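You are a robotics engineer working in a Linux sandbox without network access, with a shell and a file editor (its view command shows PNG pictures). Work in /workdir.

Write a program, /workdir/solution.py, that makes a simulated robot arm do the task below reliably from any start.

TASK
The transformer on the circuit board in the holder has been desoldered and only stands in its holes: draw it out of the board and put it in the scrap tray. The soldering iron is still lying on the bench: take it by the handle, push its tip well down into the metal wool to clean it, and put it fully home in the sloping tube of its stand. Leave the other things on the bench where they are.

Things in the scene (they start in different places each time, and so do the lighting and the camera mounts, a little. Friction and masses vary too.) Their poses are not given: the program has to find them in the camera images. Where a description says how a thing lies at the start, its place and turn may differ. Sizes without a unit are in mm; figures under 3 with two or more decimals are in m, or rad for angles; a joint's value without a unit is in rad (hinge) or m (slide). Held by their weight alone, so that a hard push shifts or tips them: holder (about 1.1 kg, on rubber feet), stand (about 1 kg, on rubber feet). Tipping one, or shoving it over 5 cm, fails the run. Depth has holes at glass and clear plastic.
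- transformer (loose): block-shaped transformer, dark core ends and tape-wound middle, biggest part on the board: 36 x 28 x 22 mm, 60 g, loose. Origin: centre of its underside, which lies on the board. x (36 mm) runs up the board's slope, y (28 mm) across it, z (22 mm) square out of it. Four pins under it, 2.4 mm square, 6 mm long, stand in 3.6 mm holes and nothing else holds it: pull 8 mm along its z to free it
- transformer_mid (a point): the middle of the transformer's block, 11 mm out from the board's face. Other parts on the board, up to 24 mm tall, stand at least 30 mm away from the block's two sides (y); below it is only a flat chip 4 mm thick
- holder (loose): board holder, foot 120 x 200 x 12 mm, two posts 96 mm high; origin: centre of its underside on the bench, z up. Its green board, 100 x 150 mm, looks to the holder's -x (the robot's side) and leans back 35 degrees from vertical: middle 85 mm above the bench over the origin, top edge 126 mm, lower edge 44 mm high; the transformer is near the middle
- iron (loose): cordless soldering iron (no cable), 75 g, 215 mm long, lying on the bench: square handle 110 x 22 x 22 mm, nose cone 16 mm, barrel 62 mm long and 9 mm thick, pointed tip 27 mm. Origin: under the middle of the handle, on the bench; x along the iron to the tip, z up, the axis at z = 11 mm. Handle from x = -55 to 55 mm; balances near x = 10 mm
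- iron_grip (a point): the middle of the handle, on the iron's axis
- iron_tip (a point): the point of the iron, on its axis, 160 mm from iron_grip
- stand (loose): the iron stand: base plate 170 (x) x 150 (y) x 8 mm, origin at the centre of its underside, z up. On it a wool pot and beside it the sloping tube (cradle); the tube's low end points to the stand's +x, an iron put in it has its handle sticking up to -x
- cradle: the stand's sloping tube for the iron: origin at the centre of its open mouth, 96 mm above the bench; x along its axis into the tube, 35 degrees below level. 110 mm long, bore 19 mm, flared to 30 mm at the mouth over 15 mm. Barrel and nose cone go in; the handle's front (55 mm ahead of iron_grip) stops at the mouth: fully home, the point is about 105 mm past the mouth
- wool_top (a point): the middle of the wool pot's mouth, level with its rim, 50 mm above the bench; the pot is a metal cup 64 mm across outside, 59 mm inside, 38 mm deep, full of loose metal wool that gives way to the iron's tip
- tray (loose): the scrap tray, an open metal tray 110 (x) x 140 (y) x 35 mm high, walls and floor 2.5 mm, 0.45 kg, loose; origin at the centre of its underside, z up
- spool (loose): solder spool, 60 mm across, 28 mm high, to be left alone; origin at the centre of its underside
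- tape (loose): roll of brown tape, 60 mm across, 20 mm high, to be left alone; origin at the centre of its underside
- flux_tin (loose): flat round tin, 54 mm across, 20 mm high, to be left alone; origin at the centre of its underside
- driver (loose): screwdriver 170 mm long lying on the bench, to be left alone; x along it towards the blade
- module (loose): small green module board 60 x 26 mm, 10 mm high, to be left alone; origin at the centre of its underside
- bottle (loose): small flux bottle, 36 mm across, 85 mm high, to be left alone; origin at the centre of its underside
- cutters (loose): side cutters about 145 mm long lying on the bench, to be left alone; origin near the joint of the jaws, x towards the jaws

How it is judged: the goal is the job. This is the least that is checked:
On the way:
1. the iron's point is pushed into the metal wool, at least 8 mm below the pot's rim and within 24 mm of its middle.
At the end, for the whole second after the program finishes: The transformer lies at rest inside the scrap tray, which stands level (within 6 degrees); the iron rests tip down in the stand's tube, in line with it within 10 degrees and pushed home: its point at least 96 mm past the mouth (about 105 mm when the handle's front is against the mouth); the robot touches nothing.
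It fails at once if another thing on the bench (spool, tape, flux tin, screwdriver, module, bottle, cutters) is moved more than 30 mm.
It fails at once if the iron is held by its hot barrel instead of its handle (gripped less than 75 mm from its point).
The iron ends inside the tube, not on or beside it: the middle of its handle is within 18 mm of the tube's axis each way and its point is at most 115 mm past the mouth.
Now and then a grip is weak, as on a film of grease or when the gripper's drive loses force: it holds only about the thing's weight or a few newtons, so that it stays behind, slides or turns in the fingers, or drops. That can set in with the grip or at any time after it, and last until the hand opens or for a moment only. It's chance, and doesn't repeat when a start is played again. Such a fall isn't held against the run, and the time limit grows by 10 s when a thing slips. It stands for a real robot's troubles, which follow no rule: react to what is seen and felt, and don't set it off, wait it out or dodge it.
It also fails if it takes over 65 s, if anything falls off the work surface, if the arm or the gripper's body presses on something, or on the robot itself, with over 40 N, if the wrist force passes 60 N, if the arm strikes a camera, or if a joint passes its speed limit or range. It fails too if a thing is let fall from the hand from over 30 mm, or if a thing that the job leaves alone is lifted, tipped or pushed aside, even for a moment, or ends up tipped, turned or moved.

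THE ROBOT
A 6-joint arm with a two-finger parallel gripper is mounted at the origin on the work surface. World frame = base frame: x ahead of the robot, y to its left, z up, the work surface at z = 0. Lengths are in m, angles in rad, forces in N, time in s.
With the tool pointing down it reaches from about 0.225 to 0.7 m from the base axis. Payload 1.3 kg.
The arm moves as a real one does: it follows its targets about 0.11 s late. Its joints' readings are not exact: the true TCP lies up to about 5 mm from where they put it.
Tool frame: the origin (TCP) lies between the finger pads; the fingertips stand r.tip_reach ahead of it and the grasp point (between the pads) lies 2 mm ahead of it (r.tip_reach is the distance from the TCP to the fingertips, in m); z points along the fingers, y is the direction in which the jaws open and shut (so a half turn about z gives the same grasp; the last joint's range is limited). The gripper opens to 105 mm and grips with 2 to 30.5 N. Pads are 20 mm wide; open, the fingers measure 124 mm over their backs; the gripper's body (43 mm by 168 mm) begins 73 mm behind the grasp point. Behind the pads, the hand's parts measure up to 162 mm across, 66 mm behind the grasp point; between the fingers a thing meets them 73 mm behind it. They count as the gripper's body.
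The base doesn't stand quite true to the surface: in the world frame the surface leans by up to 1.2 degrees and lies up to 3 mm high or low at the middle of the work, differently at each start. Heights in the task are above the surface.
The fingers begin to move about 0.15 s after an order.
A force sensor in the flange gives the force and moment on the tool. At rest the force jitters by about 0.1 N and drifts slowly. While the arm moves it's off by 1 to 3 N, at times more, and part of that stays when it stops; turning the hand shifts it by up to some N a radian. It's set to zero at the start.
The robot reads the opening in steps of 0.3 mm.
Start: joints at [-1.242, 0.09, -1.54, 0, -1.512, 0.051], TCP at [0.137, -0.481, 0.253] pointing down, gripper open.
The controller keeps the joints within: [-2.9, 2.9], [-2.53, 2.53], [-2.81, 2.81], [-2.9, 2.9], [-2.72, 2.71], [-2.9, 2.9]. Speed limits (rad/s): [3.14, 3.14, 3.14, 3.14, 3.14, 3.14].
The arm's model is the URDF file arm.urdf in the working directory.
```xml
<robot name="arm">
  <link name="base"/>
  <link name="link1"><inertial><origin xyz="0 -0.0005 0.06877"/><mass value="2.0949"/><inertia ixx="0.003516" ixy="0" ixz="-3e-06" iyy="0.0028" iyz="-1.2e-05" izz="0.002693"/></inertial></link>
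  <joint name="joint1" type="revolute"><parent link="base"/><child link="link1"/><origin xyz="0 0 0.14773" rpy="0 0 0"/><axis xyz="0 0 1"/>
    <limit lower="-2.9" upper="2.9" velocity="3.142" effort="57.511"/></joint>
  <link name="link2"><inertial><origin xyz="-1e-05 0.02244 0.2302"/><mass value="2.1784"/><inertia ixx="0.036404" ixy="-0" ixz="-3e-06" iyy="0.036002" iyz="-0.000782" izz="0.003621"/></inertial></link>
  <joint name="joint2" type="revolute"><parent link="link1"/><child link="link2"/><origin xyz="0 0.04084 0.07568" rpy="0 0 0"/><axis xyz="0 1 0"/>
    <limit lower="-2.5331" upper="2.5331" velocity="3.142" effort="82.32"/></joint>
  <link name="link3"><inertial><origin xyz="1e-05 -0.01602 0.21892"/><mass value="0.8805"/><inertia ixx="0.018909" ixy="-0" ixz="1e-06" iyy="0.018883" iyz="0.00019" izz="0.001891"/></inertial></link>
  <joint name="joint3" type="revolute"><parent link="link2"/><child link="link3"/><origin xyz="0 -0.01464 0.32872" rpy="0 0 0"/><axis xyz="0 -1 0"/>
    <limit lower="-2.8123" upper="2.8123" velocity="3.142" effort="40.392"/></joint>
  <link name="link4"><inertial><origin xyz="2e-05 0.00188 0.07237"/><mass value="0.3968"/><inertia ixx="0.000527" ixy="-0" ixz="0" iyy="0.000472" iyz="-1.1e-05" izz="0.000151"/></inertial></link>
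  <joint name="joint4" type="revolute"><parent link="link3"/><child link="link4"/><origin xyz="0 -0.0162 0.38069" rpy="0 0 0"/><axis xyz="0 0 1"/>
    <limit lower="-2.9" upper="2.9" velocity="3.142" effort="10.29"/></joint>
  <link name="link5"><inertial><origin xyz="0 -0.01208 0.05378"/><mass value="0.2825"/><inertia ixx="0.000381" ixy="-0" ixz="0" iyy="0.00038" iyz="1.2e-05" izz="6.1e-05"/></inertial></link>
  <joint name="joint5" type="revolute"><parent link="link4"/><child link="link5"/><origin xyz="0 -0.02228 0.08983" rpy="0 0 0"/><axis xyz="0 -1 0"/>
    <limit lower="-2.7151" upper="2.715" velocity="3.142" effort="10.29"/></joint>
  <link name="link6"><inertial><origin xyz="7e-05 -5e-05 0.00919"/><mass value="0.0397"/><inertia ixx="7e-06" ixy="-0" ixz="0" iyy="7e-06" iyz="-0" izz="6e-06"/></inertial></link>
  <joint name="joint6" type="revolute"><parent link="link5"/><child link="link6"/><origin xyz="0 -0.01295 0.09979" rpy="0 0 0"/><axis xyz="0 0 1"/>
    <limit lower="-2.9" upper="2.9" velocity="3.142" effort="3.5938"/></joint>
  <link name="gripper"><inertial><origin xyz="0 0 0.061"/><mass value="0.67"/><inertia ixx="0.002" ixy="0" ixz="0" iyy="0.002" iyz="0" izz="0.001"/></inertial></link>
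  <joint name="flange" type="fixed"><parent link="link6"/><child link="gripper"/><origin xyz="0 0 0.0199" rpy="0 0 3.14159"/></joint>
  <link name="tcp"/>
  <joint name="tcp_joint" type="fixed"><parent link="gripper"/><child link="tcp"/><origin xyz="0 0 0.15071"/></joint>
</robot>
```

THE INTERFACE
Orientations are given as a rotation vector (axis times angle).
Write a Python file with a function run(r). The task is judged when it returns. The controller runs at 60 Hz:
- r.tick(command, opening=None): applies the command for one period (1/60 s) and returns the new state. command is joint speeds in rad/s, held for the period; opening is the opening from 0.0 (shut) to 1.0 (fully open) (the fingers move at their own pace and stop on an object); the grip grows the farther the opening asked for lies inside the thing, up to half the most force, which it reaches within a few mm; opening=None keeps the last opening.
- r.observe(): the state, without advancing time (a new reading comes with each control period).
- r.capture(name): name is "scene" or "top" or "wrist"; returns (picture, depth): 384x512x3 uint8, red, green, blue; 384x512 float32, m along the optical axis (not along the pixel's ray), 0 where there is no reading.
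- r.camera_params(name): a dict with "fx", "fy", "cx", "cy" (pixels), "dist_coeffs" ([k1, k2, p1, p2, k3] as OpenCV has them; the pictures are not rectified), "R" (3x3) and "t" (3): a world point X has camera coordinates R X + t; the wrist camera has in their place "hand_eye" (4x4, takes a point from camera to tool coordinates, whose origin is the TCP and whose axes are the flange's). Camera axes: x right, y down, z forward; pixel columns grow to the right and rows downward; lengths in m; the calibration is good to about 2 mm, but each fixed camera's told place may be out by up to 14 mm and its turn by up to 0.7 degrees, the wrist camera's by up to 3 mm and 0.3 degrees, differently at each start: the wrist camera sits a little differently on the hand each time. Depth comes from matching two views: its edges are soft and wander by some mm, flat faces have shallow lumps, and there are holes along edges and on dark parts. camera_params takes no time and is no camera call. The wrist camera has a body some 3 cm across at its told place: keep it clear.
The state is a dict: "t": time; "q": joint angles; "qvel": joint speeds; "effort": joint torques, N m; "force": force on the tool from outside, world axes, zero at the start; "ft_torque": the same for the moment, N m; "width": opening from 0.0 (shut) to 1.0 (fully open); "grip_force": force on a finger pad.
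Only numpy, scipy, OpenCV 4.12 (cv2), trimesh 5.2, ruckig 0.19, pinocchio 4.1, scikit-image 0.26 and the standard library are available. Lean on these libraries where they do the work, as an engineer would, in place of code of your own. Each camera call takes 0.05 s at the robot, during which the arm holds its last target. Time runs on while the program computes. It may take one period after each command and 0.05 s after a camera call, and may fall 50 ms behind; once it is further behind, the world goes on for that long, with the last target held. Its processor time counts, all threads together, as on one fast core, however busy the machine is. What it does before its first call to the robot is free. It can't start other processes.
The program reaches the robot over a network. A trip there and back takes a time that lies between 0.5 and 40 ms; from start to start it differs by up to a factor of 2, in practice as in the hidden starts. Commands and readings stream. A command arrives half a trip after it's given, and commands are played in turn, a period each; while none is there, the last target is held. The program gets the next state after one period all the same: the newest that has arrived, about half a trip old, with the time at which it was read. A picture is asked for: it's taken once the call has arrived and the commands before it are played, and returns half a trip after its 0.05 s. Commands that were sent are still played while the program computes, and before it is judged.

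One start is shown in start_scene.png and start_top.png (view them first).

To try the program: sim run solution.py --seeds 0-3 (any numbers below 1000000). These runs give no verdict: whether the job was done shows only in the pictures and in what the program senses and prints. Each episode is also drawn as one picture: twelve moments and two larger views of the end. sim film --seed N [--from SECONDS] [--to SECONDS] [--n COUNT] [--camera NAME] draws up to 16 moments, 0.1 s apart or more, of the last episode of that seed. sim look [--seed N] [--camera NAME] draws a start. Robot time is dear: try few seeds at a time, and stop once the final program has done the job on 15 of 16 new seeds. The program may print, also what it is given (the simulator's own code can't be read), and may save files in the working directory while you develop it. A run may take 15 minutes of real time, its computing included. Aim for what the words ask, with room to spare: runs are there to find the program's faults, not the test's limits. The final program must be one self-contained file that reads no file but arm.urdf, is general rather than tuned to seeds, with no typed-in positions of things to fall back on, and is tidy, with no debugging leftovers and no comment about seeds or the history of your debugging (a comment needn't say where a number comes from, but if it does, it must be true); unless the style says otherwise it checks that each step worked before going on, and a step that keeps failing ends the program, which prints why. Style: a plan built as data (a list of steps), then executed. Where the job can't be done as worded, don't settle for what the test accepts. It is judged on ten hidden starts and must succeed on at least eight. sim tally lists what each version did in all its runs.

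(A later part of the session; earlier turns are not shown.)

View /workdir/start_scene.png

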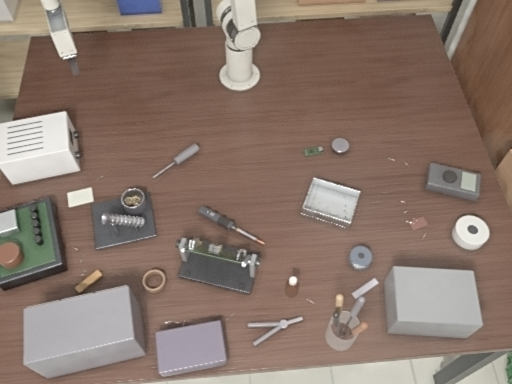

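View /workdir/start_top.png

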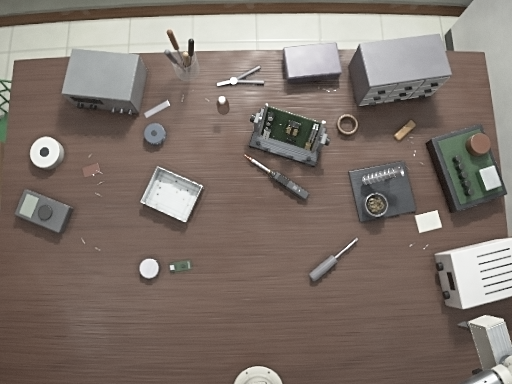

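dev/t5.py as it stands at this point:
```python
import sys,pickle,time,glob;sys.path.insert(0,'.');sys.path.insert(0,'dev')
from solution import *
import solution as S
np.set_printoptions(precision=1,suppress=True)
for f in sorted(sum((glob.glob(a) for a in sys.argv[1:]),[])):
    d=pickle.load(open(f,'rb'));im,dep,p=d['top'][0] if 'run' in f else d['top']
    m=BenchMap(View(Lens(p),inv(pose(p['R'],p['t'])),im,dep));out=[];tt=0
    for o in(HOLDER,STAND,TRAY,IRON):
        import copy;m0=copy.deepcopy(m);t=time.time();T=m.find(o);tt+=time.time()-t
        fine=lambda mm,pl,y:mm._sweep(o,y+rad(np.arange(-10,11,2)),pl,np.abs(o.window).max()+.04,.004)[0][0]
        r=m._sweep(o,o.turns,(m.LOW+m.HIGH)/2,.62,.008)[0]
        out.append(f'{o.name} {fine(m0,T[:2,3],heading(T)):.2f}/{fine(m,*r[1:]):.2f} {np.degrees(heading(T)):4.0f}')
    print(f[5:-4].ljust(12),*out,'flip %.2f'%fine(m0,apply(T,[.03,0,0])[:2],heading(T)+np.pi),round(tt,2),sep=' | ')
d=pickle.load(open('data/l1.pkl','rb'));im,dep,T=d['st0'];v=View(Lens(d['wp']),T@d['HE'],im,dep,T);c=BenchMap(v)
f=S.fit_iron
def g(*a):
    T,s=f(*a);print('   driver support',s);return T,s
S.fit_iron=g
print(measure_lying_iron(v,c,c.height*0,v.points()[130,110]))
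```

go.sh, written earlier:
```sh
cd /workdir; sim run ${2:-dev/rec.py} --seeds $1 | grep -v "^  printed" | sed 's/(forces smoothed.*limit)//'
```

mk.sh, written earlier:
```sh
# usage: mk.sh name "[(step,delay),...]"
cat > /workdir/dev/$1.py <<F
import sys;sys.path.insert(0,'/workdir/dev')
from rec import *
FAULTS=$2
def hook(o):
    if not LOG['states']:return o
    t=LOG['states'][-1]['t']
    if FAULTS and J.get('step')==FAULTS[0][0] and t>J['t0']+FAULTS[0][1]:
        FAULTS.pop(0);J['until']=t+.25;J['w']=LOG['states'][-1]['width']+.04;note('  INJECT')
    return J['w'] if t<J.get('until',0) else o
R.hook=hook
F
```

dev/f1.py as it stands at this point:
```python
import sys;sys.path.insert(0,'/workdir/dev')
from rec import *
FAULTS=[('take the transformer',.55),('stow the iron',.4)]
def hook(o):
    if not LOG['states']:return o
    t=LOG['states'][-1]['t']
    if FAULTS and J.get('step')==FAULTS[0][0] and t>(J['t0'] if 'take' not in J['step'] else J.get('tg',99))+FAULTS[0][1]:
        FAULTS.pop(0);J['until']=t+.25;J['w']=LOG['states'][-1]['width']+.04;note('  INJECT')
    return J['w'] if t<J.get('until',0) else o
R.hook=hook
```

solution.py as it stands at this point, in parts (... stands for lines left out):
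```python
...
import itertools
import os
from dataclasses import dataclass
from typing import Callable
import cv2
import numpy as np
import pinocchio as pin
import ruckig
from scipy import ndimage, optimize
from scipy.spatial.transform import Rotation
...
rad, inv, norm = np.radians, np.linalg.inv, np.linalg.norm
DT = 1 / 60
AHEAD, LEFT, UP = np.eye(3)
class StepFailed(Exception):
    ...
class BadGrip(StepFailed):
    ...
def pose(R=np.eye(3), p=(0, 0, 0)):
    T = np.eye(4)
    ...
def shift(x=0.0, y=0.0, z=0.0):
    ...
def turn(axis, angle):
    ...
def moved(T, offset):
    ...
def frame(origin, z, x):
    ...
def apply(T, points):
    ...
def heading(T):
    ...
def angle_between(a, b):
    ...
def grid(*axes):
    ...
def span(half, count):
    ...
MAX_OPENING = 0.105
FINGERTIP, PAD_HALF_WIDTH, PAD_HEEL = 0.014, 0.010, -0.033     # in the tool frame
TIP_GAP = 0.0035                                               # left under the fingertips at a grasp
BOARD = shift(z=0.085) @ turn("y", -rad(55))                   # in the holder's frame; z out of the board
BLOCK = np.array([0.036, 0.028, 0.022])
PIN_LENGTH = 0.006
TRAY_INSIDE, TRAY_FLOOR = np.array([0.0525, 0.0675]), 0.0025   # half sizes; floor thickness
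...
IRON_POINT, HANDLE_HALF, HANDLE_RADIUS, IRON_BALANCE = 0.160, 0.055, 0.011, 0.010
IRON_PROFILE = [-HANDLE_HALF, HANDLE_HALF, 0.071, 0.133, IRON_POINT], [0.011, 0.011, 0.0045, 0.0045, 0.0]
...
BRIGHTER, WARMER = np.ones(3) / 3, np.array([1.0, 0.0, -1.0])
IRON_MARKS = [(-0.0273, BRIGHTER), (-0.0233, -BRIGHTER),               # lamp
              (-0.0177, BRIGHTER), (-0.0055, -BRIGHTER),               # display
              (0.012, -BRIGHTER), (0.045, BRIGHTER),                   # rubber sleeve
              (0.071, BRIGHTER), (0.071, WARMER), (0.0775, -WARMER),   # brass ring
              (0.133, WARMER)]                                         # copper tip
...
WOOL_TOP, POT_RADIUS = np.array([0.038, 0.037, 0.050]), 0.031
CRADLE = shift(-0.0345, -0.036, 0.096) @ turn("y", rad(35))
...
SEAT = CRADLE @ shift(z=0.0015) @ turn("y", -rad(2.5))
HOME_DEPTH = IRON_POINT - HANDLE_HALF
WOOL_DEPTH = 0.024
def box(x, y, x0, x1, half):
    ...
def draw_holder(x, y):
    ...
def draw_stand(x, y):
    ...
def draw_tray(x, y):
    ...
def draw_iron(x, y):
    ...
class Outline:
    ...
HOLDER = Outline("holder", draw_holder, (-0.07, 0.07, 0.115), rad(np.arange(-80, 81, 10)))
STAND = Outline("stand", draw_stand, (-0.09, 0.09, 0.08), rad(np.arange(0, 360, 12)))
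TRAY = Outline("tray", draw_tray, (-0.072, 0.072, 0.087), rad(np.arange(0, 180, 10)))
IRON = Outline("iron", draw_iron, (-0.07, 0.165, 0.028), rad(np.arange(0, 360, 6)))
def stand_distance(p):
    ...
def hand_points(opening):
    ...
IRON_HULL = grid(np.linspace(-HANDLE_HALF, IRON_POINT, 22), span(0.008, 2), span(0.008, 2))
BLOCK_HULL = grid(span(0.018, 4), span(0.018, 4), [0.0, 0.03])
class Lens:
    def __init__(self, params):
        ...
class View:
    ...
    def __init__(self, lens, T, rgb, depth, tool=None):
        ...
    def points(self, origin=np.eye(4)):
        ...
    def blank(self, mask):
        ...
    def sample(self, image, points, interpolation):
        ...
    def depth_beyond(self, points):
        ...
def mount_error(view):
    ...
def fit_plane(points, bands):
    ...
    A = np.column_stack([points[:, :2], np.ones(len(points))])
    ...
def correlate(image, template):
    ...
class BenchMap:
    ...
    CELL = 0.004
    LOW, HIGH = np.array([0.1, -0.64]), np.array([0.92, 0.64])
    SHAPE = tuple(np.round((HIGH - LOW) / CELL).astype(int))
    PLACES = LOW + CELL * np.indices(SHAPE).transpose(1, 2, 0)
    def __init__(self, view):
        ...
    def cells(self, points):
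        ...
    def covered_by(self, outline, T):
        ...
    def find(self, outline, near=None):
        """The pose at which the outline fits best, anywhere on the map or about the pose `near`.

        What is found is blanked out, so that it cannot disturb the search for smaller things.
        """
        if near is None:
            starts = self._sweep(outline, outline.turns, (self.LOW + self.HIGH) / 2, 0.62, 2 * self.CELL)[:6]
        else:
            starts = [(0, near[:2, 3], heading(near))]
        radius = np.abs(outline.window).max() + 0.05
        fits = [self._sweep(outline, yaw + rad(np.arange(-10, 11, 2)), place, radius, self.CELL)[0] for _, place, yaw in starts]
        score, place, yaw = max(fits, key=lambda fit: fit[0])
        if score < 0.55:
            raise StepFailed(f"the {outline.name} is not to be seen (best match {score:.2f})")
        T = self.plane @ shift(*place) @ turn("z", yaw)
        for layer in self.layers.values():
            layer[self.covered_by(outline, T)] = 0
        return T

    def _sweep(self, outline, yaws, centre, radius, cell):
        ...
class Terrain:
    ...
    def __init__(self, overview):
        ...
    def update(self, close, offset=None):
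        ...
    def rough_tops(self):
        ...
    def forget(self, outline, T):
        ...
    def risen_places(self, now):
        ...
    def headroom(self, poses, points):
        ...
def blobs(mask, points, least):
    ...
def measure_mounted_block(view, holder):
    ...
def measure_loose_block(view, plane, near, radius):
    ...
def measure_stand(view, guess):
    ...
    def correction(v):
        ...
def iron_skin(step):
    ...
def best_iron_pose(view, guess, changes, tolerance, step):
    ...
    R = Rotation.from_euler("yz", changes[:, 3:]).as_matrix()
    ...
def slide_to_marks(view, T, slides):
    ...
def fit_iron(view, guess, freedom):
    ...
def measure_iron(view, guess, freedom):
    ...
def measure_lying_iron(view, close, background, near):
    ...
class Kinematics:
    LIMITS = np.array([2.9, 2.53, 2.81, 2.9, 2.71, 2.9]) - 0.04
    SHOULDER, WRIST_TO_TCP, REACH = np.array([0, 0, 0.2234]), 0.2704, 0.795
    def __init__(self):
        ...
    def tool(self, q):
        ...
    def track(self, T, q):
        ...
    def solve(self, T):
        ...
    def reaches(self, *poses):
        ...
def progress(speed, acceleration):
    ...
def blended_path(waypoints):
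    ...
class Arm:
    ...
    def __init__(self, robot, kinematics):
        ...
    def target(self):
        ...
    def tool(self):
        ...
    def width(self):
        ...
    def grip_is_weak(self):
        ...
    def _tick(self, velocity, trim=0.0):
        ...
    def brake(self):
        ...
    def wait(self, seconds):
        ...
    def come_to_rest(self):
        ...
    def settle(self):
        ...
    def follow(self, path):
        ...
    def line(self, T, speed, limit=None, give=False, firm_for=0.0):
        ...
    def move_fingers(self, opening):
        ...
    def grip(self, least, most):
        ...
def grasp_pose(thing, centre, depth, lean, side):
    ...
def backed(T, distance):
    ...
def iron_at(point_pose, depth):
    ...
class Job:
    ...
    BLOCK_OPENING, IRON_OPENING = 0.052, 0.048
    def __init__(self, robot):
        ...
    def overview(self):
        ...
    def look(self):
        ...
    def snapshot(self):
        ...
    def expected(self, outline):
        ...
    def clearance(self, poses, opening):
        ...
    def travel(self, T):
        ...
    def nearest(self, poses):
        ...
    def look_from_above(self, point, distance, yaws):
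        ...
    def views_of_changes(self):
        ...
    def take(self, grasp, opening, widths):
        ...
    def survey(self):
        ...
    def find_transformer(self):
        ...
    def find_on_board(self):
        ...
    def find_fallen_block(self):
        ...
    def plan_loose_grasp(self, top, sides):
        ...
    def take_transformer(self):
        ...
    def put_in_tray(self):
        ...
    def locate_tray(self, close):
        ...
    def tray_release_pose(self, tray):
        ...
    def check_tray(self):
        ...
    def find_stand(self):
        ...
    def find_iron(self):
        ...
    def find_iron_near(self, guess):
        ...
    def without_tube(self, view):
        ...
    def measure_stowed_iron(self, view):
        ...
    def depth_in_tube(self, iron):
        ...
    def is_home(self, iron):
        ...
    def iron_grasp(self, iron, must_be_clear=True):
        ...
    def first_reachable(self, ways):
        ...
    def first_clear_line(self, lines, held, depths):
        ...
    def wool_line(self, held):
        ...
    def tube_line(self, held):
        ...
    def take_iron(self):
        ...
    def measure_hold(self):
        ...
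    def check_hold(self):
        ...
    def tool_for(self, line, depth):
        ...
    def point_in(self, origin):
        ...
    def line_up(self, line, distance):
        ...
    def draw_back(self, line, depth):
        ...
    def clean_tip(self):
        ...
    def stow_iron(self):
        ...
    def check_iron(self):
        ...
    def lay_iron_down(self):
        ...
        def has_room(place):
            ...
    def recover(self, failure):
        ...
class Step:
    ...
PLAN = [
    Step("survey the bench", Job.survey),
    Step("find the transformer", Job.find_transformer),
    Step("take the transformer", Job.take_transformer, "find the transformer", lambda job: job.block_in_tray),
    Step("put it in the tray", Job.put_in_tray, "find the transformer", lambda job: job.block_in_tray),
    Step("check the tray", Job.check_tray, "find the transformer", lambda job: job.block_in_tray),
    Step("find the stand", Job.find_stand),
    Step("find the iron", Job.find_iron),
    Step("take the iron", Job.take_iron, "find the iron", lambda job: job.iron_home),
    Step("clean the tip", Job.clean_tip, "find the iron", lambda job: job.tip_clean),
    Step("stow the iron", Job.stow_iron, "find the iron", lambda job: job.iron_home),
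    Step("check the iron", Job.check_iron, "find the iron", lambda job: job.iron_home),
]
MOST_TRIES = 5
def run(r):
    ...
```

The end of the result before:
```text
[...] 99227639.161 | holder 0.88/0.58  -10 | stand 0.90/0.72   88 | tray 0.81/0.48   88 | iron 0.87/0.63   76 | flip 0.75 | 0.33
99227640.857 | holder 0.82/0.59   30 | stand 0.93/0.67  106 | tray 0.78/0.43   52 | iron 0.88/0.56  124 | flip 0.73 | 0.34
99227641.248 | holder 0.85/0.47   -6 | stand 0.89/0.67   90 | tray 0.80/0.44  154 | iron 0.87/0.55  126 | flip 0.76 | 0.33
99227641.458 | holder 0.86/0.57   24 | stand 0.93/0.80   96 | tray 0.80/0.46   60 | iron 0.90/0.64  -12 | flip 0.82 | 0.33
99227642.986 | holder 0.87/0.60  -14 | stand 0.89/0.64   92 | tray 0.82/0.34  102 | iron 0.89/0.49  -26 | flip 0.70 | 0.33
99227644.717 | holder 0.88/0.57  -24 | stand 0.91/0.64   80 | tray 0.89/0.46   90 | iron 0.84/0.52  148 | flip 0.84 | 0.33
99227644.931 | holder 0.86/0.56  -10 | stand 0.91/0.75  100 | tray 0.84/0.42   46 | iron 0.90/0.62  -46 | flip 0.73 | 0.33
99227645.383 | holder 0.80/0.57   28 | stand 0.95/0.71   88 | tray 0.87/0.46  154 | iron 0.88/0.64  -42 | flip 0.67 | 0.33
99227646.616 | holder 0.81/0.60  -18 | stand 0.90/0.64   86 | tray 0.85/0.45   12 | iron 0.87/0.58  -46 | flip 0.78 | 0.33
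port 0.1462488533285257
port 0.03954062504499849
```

```bash
cd /workdir; sed -i 's/2 \* self.CELL)\[:6\]/2 * self.CELL)[:10]/' solution.py; python3 dev/t5.py 'data/many/*7644.717*' | head -1
sed -i "s/FAULTS.pop(0);J\['until'\]=t+.25;J\['w'\]=LOG\['states'\]\[-1\]\['width'\]+.04/f=FAULTS.pop(0);J['until']=t+f[2];J['w']=LOG['states'][-1]['width']+f[3]/" dev/mk.sh
bash dev/mk.sh f1 "[('put it in the tray',1.35,.25,.04),('clean the tip',2.3,.075,.006)]"; bash dev/mk.sh f2 "[('put it in the tray',2.6,.25,.04),('stow the iron',3.4,.25,.04)]"; bash dev/mk.sh f3 "[('put it in the tray',.7,.25,.04),('clean the tip',3.2,.25,.04)]"; rm data/run_*.txt; bash dev/go.sh 12 dev/f1.py; bash dev/go.sh 13 dev/f2.py; bash dev/go.sh 14 dev/f3.py; grep -v "line True" -h $(ls -tr data/run_*.txt)
```

```text
many/start_1799227644.717 | holder 0.88/0.57  -24 | stand 0.91/0.64   80 | tray 0.89/0.46   90 | iron 0.84/0.52  148 | flip 0.84 | 0.49
seed 12: ran (41.84 s, 1.27 s of it while the program computed)
  peaks : {'wrist_N': 5.57, 'joint_speed': 0.73}
    8.0 s, put it in the tray: the thing slipped out of the fingers
    20.6 s, clean the tip: the thing slipped out of the fingers
    The iron's point is 104 mm past the tube's mouth.
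    Done after 40.4 s.
    tag 720_090
seed 12 drawn, picture: /workdir/pics/film_74_12.png
1 run
seed 13: ran (32.77 s, 1.01 s of it while the program computed)
  peaks : {'wrist_N': 6.85, 'joint_speed': 0.73}
    The iron's point is 100 mm past the tube's mouth.
    Done after 31.3 s.
    tag 676_141
seed 13 drawn, picture: /workdir/pics/film_75_13.png
1 run
seed 14: ran (51.68 s, 1.17 s of it while the program computed)
  peaks : {'wrist_N': 5.62, 'joint_speed': 0.73}
    7.7 s, put it in the tray: the thing slipped out of the fingers
    32.3 s, clean the tip: the thing slipped out of the fingers
    The iron's point is 103 mm past the tube's mouth.
    Done after 50.2 s.
    tag 685_067
seed 14 drawn, picture: /workdir/pics/film_76_14.png
1 run
0.0 survey the bench
0.0 find the transformer
2.6 take the transformer
4.7   grip 28.0 15.2
6.0 put it in the tray
7.4   INJECT
8.5 find the transformer
11.2 find the stand
13.3 find the iron
14.8 take the iron
17.1   grip 21.9 15.2
17.9   held [-9.1  0.   5.5] 20.0 side 1.0 F 15.2
17.9 clean the tip
19.4   held [-9.1  0.   5.5] 20.0 side 1.0 F 15.2
20.2   INJECT
20.4   FORCE 1.4 22.2
20.6   line None lim 8.0 maxF 1.7 endF [0.1 0.2 0.8] left 21.5
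21.1 find the iron
25.8 take the iron
28.7   grip 21.9 15.2
29.4   held [-10.7   0.    5.7] 0.2 side 1.0 F 15.2
29.4 clean the tip
31.0   held [-10.7   0.    5.7] 0.2 side 1.0 F 15.2
32.8   held [-10.7   0.    5.6] 0.4 side 1.0 F 15.2
32.8   point in line [27.5 -0.1 -0.4] wool [  7.4  -0.1 -24. ]
33.6 stow the iron
35.5   held [-10.7   0.    5.7] -0.0 side 1.0 F 15.2
38.7   line False lim 3.5 maxF 4.8 endF [ 0.3 -4.2  1.6] left 3.3
38.9   held [-11.1   0.    5.7] 0.2 side 1.0 F 15.2
40.2 check the iron
40.3   stowed [103.8   1.7   9. ] 4.3
0.0 survey the bench
0.0 find the transformer
2.7 take the transformer
4.8   grip 28.0 15.2
6.2 put it in the tray
8.8   INJECT
10.8 check the tray
11.0 find the stand
13.6 find the iron
16.4 take the iron
19.0   grip 21.9 15.2
19.8   held [-9.7 -0.   5.8] 19.8 side 1.0 F 15.2
19.8 clean the tip
22.9   held [-9.8  0.   6. ] 19.8 side 1.0 F 15.3
24.7   held [-9.7  0.   5.8] 20.0 side 1.0 F 15.2
24.7   point in line [27.8 -0.1 -0.2] wool [  7.7  -0.1 -24.1]
25.5 stow the iron
26.7   held [-9.7  0.   5.8] 20.0 side 1.0 F 15.3
28.9   INJECT
29.4   FORCE 15.2 21.3
29.6   line False lim 3.5 maxF 4.8 endF [ 0.8 -4.1  2.4] left 7.7
29.8   held [-10.2   0.   18. ] 15.7 side 1.0 F 15.2
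31.1 check the iron
31.2   stowed [100.5   1.4   8.1] 7.2
0.0 survey the bench
0.0 find the transformer
2.2 take the transformer
5.0   grip 28.0 15.2
6.3 put it in the tray
7.1   INJECT
8.1 find the transformer
11.5 take the transformer
14.7   grip 21.9 15.2
16.1 put it in the tray
20.3 check the tray
20.5 find the stand
22.4 find the iron
24.8 take the iron
27.7   grip 21.9 15.2
28.5   held [-10.1   0.    5.8] 20.0 side 1.0 F 15.2
28.5 clean the tip
31.0   held [-10.5   0.    5.6] 20.2 side 1.0 F 15.2
31.8   INJECT
32.3   line None lim 8.0 maxF 2.4 endF [ 0.6 -0.6  0. ] left 29.9
32.8 find the iron
35.8 take the iron
38.7   grip 21.9 15.2
39.4   held [-10.    0.    6.3] 20.2 side 1.0 F 15.2
39.4 clean the tip
41.1   held [-10.4  -0.    6.5] 20.0 side 1.0 F 15.2
42.9   held [-10.3   0.    6.2] 20.2 side 1.0 F 15.2
42.9   point in line [27.9 -0.   0.1] wool [  8.1  -0.  -24.1]
43.6 stow the iron
45.4   held [-10.1  -0.    6.6] 20.0 side 1.0 F 15.2
48.5   line False lim 3.5 maxF 4.6 endF [-1.5 -3.8  1.9] left 4.3
48.7   held [-10.5  -0.    6.5] 19.8 side 1.0 F 15.2
50.0 check the iron
50.1   stowed [103.1   2.1   7.1] 4.1
```

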